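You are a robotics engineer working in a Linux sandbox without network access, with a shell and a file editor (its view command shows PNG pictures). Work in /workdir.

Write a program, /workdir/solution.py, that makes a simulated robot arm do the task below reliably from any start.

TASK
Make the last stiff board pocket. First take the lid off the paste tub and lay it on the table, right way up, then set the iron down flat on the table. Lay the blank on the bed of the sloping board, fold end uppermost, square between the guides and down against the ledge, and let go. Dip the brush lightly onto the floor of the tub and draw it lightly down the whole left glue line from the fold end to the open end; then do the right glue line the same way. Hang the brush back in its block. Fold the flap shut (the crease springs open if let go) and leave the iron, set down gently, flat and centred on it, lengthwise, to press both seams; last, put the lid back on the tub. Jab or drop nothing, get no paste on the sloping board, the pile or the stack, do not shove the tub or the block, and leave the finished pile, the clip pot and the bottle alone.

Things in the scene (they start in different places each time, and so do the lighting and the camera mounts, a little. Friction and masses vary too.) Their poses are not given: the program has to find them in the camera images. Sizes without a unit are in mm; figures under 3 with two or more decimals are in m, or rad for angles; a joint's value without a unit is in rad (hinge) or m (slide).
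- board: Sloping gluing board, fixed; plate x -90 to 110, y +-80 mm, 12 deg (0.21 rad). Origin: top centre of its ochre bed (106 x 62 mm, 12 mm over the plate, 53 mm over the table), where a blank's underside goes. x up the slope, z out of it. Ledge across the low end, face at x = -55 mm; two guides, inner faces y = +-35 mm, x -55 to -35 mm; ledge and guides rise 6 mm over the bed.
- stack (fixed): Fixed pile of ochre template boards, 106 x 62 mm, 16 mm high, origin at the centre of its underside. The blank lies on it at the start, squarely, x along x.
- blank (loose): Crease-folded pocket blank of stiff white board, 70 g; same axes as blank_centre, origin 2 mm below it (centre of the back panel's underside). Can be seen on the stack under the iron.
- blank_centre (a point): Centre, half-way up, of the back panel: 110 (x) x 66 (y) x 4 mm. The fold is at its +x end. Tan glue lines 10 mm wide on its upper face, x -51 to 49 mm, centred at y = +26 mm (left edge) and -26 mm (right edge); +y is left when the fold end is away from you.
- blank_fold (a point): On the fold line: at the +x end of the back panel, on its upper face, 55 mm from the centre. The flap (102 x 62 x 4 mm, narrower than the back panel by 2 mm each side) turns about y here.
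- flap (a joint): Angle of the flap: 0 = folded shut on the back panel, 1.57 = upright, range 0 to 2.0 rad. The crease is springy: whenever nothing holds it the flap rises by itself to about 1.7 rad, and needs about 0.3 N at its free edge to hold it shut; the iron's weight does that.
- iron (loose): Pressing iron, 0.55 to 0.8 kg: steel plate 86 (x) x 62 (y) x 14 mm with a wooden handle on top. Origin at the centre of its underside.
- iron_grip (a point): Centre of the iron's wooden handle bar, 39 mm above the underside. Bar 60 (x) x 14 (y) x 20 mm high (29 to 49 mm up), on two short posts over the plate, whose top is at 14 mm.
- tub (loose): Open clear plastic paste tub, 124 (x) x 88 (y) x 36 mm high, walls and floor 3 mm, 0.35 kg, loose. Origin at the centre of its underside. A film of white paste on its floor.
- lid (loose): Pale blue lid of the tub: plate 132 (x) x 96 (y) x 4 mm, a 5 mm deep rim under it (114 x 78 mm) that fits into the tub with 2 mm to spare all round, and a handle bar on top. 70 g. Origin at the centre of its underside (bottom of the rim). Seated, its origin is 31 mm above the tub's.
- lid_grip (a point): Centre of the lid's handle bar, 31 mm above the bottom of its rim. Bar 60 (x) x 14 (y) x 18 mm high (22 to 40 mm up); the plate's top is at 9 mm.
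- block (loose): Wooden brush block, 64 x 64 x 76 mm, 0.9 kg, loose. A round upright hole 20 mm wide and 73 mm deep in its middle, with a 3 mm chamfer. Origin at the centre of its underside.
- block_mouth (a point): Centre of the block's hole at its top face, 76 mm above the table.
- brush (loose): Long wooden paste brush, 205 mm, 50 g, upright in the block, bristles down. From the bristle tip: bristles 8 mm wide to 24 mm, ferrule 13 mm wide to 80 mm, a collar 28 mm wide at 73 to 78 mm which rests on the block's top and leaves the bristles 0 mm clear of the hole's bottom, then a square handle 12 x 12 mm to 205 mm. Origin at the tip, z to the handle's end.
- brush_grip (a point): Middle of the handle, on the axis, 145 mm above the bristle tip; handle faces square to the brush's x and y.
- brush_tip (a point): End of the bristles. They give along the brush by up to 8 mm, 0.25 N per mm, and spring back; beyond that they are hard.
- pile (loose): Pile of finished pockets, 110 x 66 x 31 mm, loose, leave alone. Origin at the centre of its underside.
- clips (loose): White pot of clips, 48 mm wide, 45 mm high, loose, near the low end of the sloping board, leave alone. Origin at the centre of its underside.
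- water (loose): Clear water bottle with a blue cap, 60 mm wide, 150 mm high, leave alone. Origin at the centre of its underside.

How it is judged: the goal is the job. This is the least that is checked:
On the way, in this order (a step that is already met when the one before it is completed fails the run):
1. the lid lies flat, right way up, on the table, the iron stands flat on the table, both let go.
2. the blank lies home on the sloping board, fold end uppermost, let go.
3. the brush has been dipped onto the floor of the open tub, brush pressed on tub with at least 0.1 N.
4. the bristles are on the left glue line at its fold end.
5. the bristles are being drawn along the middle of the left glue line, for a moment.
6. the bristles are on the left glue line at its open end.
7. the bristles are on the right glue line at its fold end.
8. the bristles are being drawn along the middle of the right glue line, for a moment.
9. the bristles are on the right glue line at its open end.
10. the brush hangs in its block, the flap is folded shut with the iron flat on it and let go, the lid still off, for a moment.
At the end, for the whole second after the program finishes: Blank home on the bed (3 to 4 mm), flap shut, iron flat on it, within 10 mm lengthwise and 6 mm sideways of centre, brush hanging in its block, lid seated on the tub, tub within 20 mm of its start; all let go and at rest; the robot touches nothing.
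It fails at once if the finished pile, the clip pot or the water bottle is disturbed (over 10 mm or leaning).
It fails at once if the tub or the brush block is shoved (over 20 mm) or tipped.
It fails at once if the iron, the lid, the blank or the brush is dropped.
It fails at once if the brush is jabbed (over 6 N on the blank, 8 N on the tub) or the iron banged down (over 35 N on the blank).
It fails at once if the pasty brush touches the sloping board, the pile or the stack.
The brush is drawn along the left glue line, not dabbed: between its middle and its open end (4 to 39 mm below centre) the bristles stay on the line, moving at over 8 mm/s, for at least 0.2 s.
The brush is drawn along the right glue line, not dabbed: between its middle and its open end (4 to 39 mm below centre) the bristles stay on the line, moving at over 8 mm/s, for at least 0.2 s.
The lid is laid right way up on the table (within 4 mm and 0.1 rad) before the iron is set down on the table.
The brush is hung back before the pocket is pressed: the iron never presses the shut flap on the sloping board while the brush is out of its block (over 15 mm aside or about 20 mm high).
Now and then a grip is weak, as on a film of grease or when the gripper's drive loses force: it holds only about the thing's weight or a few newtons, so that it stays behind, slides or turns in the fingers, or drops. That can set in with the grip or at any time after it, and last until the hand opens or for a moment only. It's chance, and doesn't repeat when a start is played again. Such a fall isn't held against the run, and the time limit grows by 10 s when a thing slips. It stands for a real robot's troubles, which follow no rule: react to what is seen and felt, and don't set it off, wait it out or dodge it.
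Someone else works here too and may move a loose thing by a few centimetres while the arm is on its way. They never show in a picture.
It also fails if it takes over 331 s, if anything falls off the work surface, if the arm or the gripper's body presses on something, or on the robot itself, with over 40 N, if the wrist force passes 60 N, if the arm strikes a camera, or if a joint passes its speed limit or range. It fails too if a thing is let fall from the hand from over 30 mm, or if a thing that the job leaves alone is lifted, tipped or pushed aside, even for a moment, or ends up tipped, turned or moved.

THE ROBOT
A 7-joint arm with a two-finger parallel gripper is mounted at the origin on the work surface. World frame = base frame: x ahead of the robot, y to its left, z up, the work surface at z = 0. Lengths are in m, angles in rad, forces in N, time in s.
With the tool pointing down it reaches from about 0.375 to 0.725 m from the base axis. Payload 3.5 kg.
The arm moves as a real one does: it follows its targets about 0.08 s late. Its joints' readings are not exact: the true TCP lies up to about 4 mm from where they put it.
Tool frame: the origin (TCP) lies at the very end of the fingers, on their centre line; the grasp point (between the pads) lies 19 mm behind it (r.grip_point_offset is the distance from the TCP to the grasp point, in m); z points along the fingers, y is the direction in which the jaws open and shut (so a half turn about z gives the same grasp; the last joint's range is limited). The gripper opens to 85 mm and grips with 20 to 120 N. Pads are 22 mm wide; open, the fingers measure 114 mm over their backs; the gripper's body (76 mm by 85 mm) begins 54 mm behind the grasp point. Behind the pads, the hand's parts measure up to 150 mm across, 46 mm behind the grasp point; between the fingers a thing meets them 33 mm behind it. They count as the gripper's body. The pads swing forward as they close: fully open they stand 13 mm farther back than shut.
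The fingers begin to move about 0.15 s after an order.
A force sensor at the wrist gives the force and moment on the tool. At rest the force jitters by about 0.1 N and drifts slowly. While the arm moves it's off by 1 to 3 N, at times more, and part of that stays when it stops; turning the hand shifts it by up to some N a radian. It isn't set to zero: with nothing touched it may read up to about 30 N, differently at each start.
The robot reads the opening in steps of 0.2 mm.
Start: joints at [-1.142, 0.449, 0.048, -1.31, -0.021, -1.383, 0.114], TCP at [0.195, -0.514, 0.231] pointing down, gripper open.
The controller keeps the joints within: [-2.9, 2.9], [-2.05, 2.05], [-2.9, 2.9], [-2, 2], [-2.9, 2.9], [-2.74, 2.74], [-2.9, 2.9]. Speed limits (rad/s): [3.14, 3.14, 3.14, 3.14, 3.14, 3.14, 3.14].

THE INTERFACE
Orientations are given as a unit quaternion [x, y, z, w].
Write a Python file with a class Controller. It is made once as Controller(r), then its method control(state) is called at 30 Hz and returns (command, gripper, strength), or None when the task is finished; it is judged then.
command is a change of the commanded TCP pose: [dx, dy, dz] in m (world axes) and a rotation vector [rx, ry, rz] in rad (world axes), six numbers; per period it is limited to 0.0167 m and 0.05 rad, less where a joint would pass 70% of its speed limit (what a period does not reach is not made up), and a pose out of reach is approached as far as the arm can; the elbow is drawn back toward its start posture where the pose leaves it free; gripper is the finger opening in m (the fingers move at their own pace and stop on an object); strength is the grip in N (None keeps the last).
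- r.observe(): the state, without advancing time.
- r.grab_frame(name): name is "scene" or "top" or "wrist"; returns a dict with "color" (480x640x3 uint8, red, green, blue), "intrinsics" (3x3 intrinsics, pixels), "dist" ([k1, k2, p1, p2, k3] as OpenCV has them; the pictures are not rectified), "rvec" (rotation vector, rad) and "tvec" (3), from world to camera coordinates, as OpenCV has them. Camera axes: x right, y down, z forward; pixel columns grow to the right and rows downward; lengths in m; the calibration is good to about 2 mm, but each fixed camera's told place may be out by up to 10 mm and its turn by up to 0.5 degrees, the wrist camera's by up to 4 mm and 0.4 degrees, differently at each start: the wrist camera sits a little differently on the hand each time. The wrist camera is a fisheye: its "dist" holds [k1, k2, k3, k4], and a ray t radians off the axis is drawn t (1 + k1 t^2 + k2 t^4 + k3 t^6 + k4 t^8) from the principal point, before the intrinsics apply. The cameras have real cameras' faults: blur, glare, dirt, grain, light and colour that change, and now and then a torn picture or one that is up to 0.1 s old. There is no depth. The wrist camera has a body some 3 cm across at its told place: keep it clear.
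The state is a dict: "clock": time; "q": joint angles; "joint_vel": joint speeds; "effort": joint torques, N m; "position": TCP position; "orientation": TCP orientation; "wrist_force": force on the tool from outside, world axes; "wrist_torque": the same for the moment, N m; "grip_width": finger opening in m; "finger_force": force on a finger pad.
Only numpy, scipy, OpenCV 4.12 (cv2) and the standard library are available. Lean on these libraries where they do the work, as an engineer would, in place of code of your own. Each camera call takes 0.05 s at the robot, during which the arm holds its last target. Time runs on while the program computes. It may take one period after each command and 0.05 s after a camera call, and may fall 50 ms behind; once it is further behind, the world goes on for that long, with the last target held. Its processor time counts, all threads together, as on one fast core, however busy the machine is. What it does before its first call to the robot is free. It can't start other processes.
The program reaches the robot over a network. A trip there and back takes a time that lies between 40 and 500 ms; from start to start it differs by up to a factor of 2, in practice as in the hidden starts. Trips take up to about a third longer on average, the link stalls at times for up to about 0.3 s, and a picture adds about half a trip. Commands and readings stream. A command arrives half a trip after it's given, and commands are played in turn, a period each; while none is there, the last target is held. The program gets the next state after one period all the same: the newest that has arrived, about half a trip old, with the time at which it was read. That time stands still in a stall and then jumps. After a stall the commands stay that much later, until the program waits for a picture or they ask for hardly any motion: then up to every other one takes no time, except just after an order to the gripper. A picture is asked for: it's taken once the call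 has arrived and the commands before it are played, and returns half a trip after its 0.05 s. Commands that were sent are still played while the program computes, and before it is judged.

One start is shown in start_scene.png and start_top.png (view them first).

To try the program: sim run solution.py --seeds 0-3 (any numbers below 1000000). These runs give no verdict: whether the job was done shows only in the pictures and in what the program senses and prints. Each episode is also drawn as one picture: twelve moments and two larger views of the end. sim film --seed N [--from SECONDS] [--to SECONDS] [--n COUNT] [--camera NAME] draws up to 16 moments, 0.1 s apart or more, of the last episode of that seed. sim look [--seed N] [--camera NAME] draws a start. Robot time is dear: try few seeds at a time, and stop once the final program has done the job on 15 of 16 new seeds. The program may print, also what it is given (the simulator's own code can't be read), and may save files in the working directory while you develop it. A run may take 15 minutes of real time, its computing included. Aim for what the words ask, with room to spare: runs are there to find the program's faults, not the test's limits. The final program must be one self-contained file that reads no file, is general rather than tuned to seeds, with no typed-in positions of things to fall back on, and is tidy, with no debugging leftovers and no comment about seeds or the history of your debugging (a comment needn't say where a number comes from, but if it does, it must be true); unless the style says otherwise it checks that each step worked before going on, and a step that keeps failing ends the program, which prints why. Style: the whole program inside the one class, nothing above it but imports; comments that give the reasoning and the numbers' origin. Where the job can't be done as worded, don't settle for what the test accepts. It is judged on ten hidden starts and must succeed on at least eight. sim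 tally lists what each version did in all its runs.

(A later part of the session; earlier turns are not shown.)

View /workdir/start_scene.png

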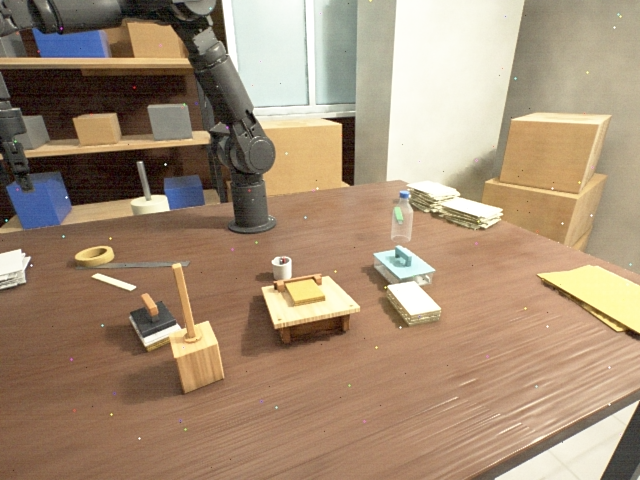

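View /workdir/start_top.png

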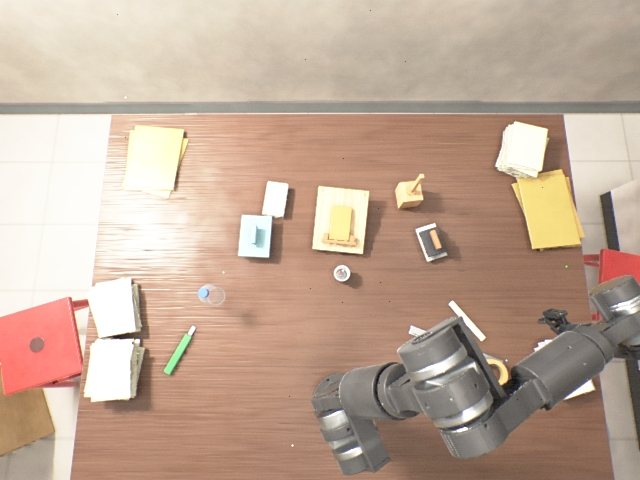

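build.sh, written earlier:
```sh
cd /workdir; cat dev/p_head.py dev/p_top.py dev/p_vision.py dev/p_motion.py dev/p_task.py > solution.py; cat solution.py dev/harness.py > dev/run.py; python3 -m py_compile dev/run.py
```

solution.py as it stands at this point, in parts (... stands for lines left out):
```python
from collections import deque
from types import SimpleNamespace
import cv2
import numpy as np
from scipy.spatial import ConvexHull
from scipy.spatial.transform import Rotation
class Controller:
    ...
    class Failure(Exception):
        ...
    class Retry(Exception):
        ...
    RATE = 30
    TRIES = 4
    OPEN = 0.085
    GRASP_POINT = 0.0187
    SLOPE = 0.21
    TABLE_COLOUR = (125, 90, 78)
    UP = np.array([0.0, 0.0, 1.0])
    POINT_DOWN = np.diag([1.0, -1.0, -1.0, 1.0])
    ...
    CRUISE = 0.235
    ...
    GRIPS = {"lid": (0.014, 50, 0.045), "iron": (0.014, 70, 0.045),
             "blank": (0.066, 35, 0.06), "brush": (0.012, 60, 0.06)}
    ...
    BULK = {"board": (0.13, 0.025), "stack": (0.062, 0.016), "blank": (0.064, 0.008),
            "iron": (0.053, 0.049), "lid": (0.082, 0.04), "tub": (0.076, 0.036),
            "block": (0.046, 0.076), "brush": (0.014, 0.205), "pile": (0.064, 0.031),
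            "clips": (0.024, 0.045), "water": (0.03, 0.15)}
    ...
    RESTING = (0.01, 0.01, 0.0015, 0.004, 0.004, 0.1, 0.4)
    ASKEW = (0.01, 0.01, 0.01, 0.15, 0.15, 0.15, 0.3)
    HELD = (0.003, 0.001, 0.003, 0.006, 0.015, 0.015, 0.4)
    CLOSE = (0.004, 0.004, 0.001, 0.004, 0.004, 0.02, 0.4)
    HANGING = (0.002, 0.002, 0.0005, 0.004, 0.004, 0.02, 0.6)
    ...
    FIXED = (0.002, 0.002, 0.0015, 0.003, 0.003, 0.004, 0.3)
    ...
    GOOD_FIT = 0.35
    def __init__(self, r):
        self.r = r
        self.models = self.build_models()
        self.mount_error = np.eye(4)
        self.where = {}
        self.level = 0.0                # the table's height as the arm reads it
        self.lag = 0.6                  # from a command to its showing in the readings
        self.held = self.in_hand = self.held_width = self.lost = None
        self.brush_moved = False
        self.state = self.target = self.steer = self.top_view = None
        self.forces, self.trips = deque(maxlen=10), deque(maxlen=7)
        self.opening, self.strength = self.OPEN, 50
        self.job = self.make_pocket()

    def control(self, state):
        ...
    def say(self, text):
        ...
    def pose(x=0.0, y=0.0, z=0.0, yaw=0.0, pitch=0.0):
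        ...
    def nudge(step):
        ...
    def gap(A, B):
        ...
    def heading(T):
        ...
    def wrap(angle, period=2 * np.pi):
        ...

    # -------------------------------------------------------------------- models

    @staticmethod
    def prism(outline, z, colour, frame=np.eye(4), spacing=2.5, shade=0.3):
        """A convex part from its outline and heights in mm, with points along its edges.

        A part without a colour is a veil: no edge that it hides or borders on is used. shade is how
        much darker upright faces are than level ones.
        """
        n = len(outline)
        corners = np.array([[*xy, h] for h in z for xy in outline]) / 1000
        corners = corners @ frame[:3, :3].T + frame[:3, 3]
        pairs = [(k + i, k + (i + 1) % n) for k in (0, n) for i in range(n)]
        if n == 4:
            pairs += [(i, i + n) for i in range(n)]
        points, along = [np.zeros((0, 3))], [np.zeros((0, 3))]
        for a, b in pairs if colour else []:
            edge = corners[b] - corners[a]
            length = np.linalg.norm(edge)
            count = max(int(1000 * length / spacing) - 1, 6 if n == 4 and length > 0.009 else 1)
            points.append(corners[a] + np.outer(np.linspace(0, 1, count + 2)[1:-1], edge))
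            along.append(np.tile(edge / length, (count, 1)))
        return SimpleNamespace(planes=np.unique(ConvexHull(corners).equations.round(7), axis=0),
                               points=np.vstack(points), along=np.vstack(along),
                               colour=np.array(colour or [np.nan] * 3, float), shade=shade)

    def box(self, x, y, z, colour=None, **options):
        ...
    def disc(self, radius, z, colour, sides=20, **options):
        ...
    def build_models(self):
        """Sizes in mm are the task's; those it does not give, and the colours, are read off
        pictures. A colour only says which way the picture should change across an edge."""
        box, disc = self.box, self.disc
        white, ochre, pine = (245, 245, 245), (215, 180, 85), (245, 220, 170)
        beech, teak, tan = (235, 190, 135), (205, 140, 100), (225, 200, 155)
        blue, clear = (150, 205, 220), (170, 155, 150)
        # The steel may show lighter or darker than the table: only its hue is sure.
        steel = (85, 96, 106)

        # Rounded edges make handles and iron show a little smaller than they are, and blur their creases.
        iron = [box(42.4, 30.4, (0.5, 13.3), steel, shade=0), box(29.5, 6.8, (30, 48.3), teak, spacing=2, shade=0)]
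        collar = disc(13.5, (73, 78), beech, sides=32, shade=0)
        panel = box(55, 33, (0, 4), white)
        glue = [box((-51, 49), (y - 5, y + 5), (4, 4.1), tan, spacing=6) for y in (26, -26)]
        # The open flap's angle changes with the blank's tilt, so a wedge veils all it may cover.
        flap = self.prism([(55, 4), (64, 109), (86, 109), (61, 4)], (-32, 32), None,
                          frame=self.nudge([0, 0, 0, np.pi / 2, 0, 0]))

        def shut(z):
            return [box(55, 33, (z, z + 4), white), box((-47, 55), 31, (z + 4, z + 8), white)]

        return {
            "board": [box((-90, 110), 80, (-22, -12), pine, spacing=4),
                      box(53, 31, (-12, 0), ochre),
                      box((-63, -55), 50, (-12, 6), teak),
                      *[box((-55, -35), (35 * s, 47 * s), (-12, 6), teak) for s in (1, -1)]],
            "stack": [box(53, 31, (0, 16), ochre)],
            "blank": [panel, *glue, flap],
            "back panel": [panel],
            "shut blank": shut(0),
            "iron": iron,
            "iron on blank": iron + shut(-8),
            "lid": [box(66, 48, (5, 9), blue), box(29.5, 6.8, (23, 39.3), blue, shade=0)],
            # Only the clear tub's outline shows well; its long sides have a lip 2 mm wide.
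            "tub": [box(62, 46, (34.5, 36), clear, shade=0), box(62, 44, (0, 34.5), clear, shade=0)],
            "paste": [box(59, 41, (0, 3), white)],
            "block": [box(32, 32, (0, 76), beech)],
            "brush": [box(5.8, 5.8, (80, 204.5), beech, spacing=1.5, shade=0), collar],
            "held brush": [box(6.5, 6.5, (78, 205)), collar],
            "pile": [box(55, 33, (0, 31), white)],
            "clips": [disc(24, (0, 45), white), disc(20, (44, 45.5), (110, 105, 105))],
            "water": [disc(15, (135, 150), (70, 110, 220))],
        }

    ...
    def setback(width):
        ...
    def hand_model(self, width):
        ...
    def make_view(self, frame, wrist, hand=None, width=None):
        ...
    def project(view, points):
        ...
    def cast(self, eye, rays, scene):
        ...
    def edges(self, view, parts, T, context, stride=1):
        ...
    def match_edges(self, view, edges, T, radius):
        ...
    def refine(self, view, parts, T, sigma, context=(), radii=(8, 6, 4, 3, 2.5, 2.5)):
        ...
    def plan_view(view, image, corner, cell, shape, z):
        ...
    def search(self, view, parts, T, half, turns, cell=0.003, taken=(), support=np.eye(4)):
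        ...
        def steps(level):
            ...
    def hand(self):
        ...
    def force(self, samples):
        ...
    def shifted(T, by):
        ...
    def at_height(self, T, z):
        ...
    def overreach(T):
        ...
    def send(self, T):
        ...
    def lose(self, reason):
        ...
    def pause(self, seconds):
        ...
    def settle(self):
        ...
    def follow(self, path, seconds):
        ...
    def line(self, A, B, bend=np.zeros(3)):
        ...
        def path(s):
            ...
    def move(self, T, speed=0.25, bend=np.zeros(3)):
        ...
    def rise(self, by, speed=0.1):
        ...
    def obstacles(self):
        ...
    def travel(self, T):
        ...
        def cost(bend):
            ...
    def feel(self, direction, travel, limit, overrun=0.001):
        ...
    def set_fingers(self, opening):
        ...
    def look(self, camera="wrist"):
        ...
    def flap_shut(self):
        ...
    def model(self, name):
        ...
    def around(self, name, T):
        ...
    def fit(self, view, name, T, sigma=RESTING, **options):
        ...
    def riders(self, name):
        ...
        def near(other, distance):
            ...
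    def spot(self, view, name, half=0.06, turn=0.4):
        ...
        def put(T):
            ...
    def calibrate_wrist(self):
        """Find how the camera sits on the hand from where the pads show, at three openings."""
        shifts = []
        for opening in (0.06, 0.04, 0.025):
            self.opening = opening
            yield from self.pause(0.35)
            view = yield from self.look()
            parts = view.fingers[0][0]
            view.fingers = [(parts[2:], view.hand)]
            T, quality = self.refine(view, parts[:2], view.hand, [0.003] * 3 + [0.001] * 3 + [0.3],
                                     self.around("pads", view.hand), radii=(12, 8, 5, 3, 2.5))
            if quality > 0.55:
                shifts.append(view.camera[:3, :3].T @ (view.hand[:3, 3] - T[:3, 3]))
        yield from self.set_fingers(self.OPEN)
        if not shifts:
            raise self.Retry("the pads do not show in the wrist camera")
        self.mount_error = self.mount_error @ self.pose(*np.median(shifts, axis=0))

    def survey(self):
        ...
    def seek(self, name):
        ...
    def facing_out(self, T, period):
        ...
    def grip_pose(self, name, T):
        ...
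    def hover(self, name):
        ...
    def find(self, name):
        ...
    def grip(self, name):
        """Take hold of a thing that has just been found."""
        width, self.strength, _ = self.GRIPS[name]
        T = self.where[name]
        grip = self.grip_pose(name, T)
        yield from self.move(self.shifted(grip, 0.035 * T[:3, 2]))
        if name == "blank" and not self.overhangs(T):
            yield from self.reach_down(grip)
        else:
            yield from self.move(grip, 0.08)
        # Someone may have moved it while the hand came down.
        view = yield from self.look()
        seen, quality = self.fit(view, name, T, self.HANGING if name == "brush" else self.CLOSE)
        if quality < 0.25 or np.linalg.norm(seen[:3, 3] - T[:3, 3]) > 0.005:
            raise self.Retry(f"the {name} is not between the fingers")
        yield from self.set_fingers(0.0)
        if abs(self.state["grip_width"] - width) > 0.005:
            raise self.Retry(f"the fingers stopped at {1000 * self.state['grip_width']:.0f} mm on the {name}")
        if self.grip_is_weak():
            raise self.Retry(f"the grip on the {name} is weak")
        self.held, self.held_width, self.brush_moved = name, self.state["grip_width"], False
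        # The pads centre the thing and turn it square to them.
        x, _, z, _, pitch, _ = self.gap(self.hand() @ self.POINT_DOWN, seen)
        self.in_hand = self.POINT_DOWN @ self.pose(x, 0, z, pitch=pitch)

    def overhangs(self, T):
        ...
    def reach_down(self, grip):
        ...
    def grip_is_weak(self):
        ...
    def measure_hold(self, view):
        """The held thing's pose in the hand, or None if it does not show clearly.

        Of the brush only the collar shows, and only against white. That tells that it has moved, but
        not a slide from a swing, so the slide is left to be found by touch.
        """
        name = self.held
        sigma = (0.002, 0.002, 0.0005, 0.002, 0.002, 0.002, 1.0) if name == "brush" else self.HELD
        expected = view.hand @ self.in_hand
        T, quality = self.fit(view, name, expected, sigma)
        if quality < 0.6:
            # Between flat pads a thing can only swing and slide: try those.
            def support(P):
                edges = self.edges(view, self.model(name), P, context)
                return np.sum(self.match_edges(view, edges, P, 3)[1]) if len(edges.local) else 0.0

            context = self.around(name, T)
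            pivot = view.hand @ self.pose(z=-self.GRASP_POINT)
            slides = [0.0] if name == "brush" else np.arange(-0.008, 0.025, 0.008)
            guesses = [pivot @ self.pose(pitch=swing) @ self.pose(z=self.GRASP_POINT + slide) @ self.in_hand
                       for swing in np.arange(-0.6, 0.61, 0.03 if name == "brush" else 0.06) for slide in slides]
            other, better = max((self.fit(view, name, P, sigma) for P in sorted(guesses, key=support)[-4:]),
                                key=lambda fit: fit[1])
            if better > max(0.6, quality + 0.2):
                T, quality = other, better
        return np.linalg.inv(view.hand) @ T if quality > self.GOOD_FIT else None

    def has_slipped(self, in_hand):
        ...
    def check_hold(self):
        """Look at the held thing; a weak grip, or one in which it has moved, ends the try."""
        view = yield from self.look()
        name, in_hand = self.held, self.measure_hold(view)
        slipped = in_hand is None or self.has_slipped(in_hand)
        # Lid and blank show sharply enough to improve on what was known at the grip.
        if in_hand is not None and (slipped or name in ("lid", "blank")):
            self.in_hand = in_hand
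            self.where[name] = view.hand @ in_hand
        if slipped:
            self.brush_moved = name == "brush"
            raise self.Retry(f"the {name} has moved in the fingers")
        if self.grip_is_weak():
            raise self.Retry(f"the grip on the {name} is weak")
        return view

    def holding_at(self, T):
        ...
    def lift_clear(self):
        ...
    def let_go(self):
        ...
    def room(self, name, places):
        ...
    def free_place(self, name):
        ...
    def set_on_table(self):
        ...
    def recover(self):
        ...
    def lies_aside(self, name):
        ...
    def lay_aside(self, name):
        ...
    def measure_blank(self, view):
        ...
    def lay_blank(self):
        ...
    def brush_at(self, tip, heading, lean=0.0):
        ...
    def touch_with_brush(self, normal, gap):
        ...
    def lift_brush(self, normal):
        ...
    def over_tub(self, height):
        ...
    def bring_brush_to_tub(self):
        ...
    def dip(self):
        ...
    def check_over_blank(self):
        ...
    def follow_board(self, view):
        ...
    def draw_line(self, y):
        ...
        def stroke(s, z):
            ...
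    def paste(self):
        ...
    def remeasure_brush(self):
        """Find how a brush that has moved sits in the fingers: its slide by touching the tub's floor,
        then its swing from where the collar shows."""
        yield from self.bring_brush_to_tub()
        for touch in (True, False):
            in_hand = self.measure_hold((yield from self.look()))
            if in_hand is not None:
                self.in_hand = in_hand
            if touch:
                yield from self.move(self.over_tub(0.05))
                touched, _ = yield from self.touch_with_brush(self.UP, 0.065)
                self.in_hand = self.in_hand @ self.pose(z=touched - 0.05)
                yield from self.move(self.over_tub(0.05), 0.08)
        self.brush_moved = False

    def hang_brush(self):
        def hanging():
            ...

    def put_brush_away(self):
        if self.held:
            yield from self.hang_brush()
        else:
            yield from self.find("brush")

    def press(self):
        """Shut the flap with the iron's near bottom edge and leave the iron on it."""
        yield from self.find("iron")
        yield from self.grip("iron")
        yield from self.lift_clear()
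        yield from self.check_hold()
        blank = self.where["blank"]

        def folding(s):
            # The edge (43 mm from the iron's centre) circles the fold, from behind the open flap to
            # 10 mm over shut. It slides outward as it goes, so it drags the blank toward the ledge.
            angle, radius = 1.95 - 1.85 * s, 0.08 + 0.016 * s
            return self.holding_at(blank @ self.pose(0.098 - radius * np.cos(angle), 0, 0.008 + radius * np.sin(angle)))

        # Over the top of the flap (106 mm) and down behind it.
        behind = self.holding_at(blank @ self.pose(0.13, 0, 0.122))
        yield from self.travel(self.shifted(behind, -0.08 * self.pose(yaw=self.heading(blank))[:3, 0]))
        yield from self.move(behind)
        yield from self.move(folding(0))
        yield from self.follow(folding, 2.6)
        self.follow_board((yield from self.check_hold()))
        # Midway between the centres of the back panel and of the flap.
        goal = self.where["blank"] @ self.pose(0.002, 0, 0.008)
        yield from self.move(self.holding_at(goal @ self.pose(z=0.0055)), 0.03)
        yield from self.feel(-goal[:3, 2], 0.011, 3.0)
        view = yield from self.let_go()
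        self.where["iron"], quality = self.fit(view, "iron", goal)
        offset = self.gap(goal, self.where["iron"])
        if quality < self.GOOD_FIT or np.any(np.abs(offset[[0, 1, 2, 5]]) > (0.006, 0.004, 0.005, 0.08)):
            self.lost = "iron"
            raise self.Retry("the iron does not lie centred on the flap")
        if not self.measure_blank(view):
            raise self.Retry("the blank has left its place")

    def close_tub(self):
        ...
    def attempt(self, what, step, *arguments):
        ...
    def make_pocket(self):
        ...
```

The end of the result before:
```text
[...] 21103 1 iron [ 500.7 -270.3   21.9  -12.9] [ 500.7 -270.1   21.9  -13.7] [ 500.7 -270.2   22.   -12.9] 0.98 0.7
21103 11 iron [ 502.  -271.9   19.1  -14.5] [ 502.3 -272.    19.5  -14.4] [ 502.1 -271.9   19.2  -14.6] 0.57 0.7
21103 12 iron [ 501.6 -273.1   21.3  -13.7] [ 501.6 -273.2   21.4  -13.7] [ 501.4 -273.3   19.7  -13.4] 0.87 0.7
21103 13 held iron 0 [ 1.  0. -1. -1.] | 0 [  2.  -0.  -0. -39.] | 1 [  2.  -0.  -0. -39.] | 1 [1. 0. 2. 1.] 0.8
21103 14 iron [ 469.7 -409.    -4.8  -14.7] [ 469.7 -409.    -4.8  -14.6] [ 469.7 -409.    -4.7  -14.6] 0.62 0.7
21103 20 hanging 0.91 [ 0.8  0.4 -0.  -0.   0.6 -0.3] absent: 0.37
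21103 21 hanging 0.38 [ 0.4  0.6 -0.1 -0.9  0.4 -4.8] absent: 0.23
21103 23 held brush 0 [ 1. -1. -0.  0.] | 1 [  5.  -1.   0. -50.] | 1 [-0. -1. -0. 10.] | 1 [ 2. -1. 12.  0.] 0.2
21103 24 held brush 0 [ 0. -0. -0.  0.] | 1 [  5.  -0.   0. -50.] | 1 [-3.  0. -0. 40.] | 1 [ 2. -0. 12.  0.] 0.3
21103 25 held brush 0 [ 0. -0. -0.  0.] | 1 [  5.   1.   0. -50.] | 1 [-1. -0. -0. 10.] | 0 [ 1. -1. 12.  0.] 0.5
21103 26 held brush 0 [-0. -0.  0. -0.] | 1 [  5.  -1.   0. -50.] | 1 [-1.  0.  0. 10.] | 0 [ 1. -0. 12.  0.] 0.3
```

```bash
cd /workdir; python3 - <<'E'
exec(open('dev/ed.py').read())
sub(V,'''        iron = [box(42.4, 30.4, (0.5, 13.3), steel, shade=0), box(29.5, 6.8, (30, 48.3), teak, spacing=2, shade=0)]
''','''        # The bar's sides may be lit or in shade, so only the outline of its top is fitted.
        iron = [box(42.4, 30.4, (0.5, 13.3), steel, shade=0), box(29.3, 6.5, (47.9, 48), teak, spacing=5),
                box(29.3, 6.5, (30, 47.9), teak, spacing=None)]
''',"for a, b in pairs if colour else []:","for a, b in pairs if colour and spacing else []:",
'''shade is how
        much darker upright faces are than level ones.''','''One without
        a spacing has no points. shade is how much darker upright faces are than level ones.''')
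between(Ta,'        if quality < 0.6:\n            # Between flat','        return np.linalg.inv(view.hand) @ T if','''        moved = self.has_slipped(np.linalg.inv(view.hand) @ T)
        if quality < 0.6 or moved:
            # Between flat pads a thing can only swing and slide: try those.
            def support(P):
                edges = self.edges(view, self.model(name), P, context)
                if not len(edges.local):
                    return 0.0
                offset, weight, _ = self.match_edges(view, edges, P, 4)
                return np.sum(weight * np.exp(-(offset / 3) ** 2))

            context = self.around(name, T)
            pivot = view.hand @ self.pose(z=-self.GRASP_POINT)
            slides, step = ([0.0], 0.01) if name == "brush" else (np.arange(-0.008, 0.025, 0.008), 0.06)
            guesses = [pivot @ self.pose(pitch=swing) @ self.pose(z=self.GRASP_POINT + slide) @ self.in_hand
                       for swing in np.arange(-0.6, 0.61, step) for slide in slides]
            best = sorted(guesses, key=support)[-len(slides):]
            other, better = max((self.fit(view, name, P, sigma) for P in best), key=lambda fit: fit[1])
            if better > (quality - 0.1 if moved else max(0.6, quality + 0.2)):
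                T, quality = other, better
''')
sub(Ta,'''        yield from self.set_fingers(0.0)
''','''        if quality > 0.55:
            T = seen
        yield from self.set_fingers(0.0)
''',"self.gap(self.hand() @ self.POINT_DOWN, seen)","self.gap(self.hand() @ self.POINT_DOWN, T)")
E
sh dev/build.sh; python3 dev/t11.py "(9323,2811,8544,694,21103)"
```

```text
9323 1 iron [ 482.9 -249.9   23.5    8.9] [ 482.9 -249.9   23.5    8.9] [ 482.9 -250.    23.4    8.9] 0.78 0.8
9323 10 iron [ 487.6 -251.8   21.4    8.4] [ 487.6 -251.6   21.3    8.7] [ 487.6 -251.9   21.3    8.4] 0.85 0.7
9323 11 held iron 0 [ 1. -0. -1. 16.] | 0 [ 1. -0. -2.  4.] | 1 [-0.  0. -2. 30.] | 1 [ 0.  0. -1. 30.] 1.9
9323 12 held iron 0 [ 1.  1. -2. 15.] | 0 [  1.   1.  -2. -34.] | 1 [-1.  1. -1. 56.] | 1 [-0.  1. -1. 44.] 1.6
9323 13 iron [ 536.5 -379.1    0.3    8.4] [ 536.5 -379.1    0.2    8.4] [ 536.5 -379.1    0.3    8.4] 0.62 0.8
9323 18 hanging 1.0 [-0.4 -1.  -0.   0.9 -0.3 -0. ] absent: 0.48
9323 20 held brush 0 [ 1.  0. -0.  0.] | 1 [  2.   0.   0. -10.] | 1 [  2.   0.   0. -10.] | 1 [  7.  -0.  12. -50.] 1.0
9323 21 held brush 0 [ 1.  1. -0.  0.] | 1 [  2.   1.   0. -10.] | 0 [-42.   1.   5. 250.] | 1 [  7.   1.  12. -50.] 0.9
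9323 22 held brush 0 [ 1.  1. -0.  0.] | 1 [  3.   1.   0. -20.] | 1 [  3.   1.   0. -20.] | 1 [  7.   1.  12. -50.] 1.2
9323 23 held brush 0 [ 0.  0. -0.  0.] | 1 [ 0.  0. -0.  0.] | 1 [ 0.  0. -0.  0.] | 1 [  6.   1.  12. -50.] 1.4
9323 24 held brush 0 [ 1.  1. -0.  0.] | 1 [  2.  -1.   0. -20.] | 1 [  2.  -1.   0. -20.] | 0 [-3. -2. 12. -0.] 1.5
9323 25 held brush 0 [ 1.  0. -0.  0.] | 0 [  6.  -0.   0. -50.] | 0 [-43.  -0.   5. 250.] | None 1.3
9323 28 iron [ 535.7 -379.2   -1.3    8.5] [ 535.7 -379.2   -1.2    8.6] [ 535.7 -379.2   -1.2    8.5] 0.76 0.7
9323 29 held iron 0 [-0.  0. -1. 16.] | 0 [ 0.  0. -3. -8.] | 1 [-2.  0.  0. 53.] | 1 [-1.  0.  1. 46.] 1.3
9323 30 held iron 0 [-0. -1. -4.  2.] | 0 [  0.  -1.  -4. -15.] | 0 [-13.  -1.   0. 245.] | 0 [ 2.  1.  9. 12.] 0.1
9323 31 held iron 0 [-2. -0. -3. 31.] | 0 [ -2.  -0.  -4. -19.] | 1 [-2. -0. -3. 34.] | 1 [-2. -0. -3. 31.] 1.8
2811 1 iron [ 482.6 -292.8   23.7   -6. ] [ 482.6 -292.8   23.6   -5.9] [ 482.6 -292.8   23.6   -6.1] 0.97 0.7
2811 11 iron [ 488.6 -297.1   22.3   -5.8] [ 488.6 -297.1   22.4   -5.8] [ 488.6 -297.    22.7   -6. ] 0.75 0.7
2811 12 iron [ 489.6 -297.9   24.    -6.1] [ 489.6 -297.9   24.1   -6.1] [ 489.5 -297.8   23.9   -6. ] 0.71 0.7
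2811 13 held iron 0 [ 1.  0. -0.  7.] | 0 [  4.   0.  -1. -47.] | 0 [ -7.   1.   2. 253.] | 1 [-2.  0. -0. 52.] 2.9
2811 14 iron [ 489.7 -439.1   -0.8   -6.3] [ 489.7 -439.1   -0.8   -6.3] [ 489.7 -439.1   -0.8   -6.4] 0.66 0.7
2811 15 iron [ 490.3 -439.1    0.3   -6. ] [ 490.3 -439.1    0.3   -6.1] [ 490.3 -439.1    0.4   -6.1] 0.78 0.7
8544 1 iron [ 493.9 -293.6   23.8  -15.1] [ 493.9 -293.5   23.8  -15. ] [ 493.9 -293.6   23.7  -15. ] 0.98 0.6
8544 11 iron [ 497.6 -294.8   21.4  -15.1] [ 497.7 -295.5   22.1  -14.9] [ 497.8 -295.7   22.6  -15.1] 0.71 0.6
8544 12 iron [ 496.8 -295.6   22.1  -15. ] [ 496.8 -295.3   22.2  -15.5] [ 496.7 -295.5   21.3  -15.2] 0.77 0.6
8544 13 held iron 0 [ 0.  0.  1. -4.] | 0 [  1.   0.   0. -24.] | 1 [-0.  0.  1. -1.] | 1 [-0.  0. -1. 24.] 1.3
8544 14 iron [ 504.9 -433.7   -2.7  -14.8] [ 504.9 -433.7   -2.7  -14.8] [ 504.9 -433.7   -2.6  -14.8] 0.68 0.7
8544 15 iron [ 506.  -433.4   -2.4  -14.9] [ 506.  -433.4   -2.4  -15. ] [ 506.1 -433.4   -2.3  -14.9] 0.79 0.7
694 1 iron [ 467.3 -266.3   22.7  -19. ] [ 467.3 -266.5   22.7  -18.8] [ 467.3 -266.3   22.7  -18.9] 0.9 0.6
694 11 iron [ 474.3 -267.2   21.5  -18.8] [ 474.1 -267.1   21.   -18.4] [ 474.  -267.3   20.9  -18.5] 0.8 0.6
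694 12 iron [ 473.8 -266.8   22.3  -18.4] [ 473.8 -267.    22.8  -18.6] [ 473.7 -266.8   21.8  -18.6] 0.81 0.6
694 13 held iron 0 [ 0. -0. -1. -2.] | 0 [  1.  -0.  -2. -43.] | None | 1 [-0. -0. -2. -3.] 2.7
694 14 iron [ 505.1 -403.8   -1.7  -18.8] [ 504.6 -404.5   -2.3  -18.6] [ 505.1 -403.7   -1.9  -19.4] 0.42 0.7
694 20 hanging 0.92 [ 0.3  0.7 -0.  -0.5  0.3  0.2] absent: 0.08
694 21 hanging 0.5 [ -0.7  -0.   -0.1   0.4  -0.7 -10.2] absent: 0.11
21103 1 iron [ 500.7 -270.    22.5  -13.6] [ 501.  -269.    23.   -13.5] [ 500.7 -270.    22.4  -13.5] 0.86 0.7
21103 11 iron [ 501.9 -272.    19.   -13.8] [ 501.8 -272.    19.   -14. ] [ 502.  -272.7   19.6  -12.4] 0.6 0.6
21103 12 iron [ 501.6 -272.9   21.6  -13.5] [ 501.6 -272.9   21.8  -13.5] [ 501.1 -273.4   19.3  -13.4] 0.71 0.6
21103 13 held iron 0 [  1.  -0.  -0. -24.] | 0 [  1.  -0.  -1. -40.] | 1 [  1.  -0.  -1. -40.] | 1 [  1.  -0.  -2. -44.] 1.4
21103 14 iron [ 470.7 -409.6   -4.1  -13.8] [ 470.7 -409.7   -4.1  -13.7] [ 470.7 -409.6   -4.   -13.8] 0.64 0.7
21103 20 hanging 0.91 [ 0.8  0.4 -0.  -0.   0.6 -0.3] absent: 0.37
21103 21 hanging 0.38 [ 0.4  0.6 -0.1 -0.9  0.4 -4.8] absent: 0.23
21103 23 held brush 0 [ 1. -1. -0.  0.] | 1 [  2.  -1.  -0. -10.] | 1 [  2.  -1.  -0. -10.] | 1 [  6.  -1.  12. -40.] 0.8
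21103 24 held brush 0 [ 0. -0. -0.  0.] | 1 [  1.  -0.   0. -10.] | 1 [  1.  -0.   0. -10.] | 1 [  6.  -0.  12. -50.] 1.2
21103 25 held brush 0 [ 0. -0. -0.  0.] | 1 [-1. -0. -0. 10.] | 1 [-1. -0. -0. 10.] | 0 [ 1. -1. 12.  0.] 0.8
21103 26 held brush 0 [-0. -0.  0. -0.] | 1 [-1.  0.  0. 10.] | 1 [-1.  0.  0. 10.] | 0 [ 1. -0. 12.  0.] 0.8
```

```bash
cd /workdir; python3 - <<'E'
exec(open('dev/ed.py').read())
sub(Ta,'''        slipped = in_hand is None or self.has_slipped(in_hand)
''','''        # The dark iron may not show in a poor picture; it cannot go unnoticed by the fingers.
        slipped = name != "iron" if in_hand is None else self.has_slipped(in_hand)
''')
between(Ta,'    def press(self)','        # Midway between','''    def check_blank(self):
        """After a mishap with the iron near the board: clear the iron away and see to the blank."""
        yield from self.lay_aside("iron")
        yield from self.travel(self.grip_pose("blank", self.where["board"] @ self.pose(z=0.07)))
        if not self.measure_blank((yield from self.look())):
            self.lost = "blank"
            yield from self.lay_blank()
        self.blank_at_risk = False

    def press(self):
        """Shut the flap with the iron's near bottom edge and leave the iron on it."""
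        if self.blank_at_risk:
            yield from self.check_blank()
        yield from self.find("iron")
        yield from self.grip("iron")
        yield from self.lift_clear()
        yield from self.check_hold()
        blank, self.blank_at_risk = self.where["blank"], True

        def folding(s):
            # The edge (43 mm from the iron's centre) circles the fold, from behind the open flap to
            # 17 mm over shut. It slides outward as it goes, so it drags the blank toward the ledge.
            angle, radius = 1.95 - 1.77 * s, 0.08 + 0.016 * s
            return self.holding_at(blank @ self.pose(0.098 - radius * np.cos(angle), 0, 0.008 + radius * np.sin(angle)))

        # Over the top of the flap (106 mm) and down behind it.
        behind = self.holding_at(blank @ self.pose(0.13, 0, 0.122))
        yield from self.travel(self.shifted(behind, -0.08 * self.pose(yaw=self.heading(blank))[:3, 0]))
        yield from self.move(behind)
        yield from self.move(folding(0))
        yield from self.follow(folding, 2.6)
        self.follow_board((yield from self.check_hold()))
''')
sub(To,"self.brush_moved = False","self.brush_moved = self.blank_at_risk = False")
E
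sh dev/build.sh; time sim run dev/run.py --seeds 1-4
```

```text
seed 1: ran (220.87 s, 2.88 s of it while the program computed)
  peaks (forces smoothed over 0.04 s; joint_speed as a share of its limit): {'wrist_N': 10.93, 'joint_speed': 0.29}
  printed:
    TAG 2811
      13.7 s  done: find the things
      31.5 s  done: lay the lid on the table
      56.2 s  done: set the iron on the table
      83.7 s  done: lay the blank on the bed
     136.9 s  done: paste both lines
     162.2 s  done: hang up the brush
     191.9 s  done: press the pocket
     217.8 s  done: close the tub
     219.3 s  the pocket is made
seed 2: ran (216.0 s, 4.09 s of it while the program computed)
  peaks (forces smoothed over 0.04 s; joint_speed as a share of its limit): {'wrist_N': 17.12, 'joint_speed': 0.32}
  printed:
    TAG 694
      13.0 s  done: find the things
      31.3 s  done: lay the lid on the table
      54.0 s  done: set the iron on the table
      78.2 s  done: lay the blank on the bed
     132.7 s  done: paste both lines
     154.9 s  done: hang up the brush
     162.6 s  try 1 to press the pocket failed: the iron slipped out of the fingers
     189.1 s  done: press the pocket
     213.1 s  done: close the tub
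     214.5 s  the pocket is made
seed 3: ran (106.62 s, 2.46 s of it while the program computed)
  peaks (forces smoothed over 0.04 s; joint_speed as a share of its limit): {'wrist_N': 10.94, 'joint_speed': 0.21}
  printed:
    TAG 8544
      13.7 s  done: find the things
      34.4 s  done: lay the lid on the table
      59.8 s  done: set the iron on the table
      87.9 s  done: lay the blank on the bed
      93.9 s  try 1 to paste both lines failed: the brush is not between the fingers
      97.7 s  try 2 to paste both lines failed: the brush is not between the fingers
     101.4 s  try 3 to paste both lines failed: the brush is not between the fingers
     105.2 s  try 4 to paste both lines failed: the brush is not between the fingers
     105.2 s  stopped: could not paste both lines in 4 tries
seed 4: ran (208.49 s, 3.26 s of it while the program computed)
  peaks (forces smoothed over 0.04 s; joint_speed as a share of its limit): {'wrist_N': 11.53, 'joint_speed': 0.32}
  printed:
    TAG 21103
      13.3 s  done: find the things
      31.7 s  done: lay the lid on the table
      54.6 s  done: set the iron on the table
      79.8 s  done: lay the blank on the bed
     133.2 s  done: paste both lines
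     156.5 s  done: hang up the brush
     181.3 s  done: press the pocket
     205.6 s  done: close the tub
     207.0 s  the pocket is made
seed 1 drawn, picture: /workdir/pics/film_12_1.png
seed 2 drawn, picture: /workdir/pics/film_12_2.png
seed 3 drawn, picture: /workdir/pics/film_12_3.png
seed 4 drawn, picture: /workdir/pics/film_12_4.png
4 run

real	6m43.387s
user	0m0.067s
sys	0m0.013s
```

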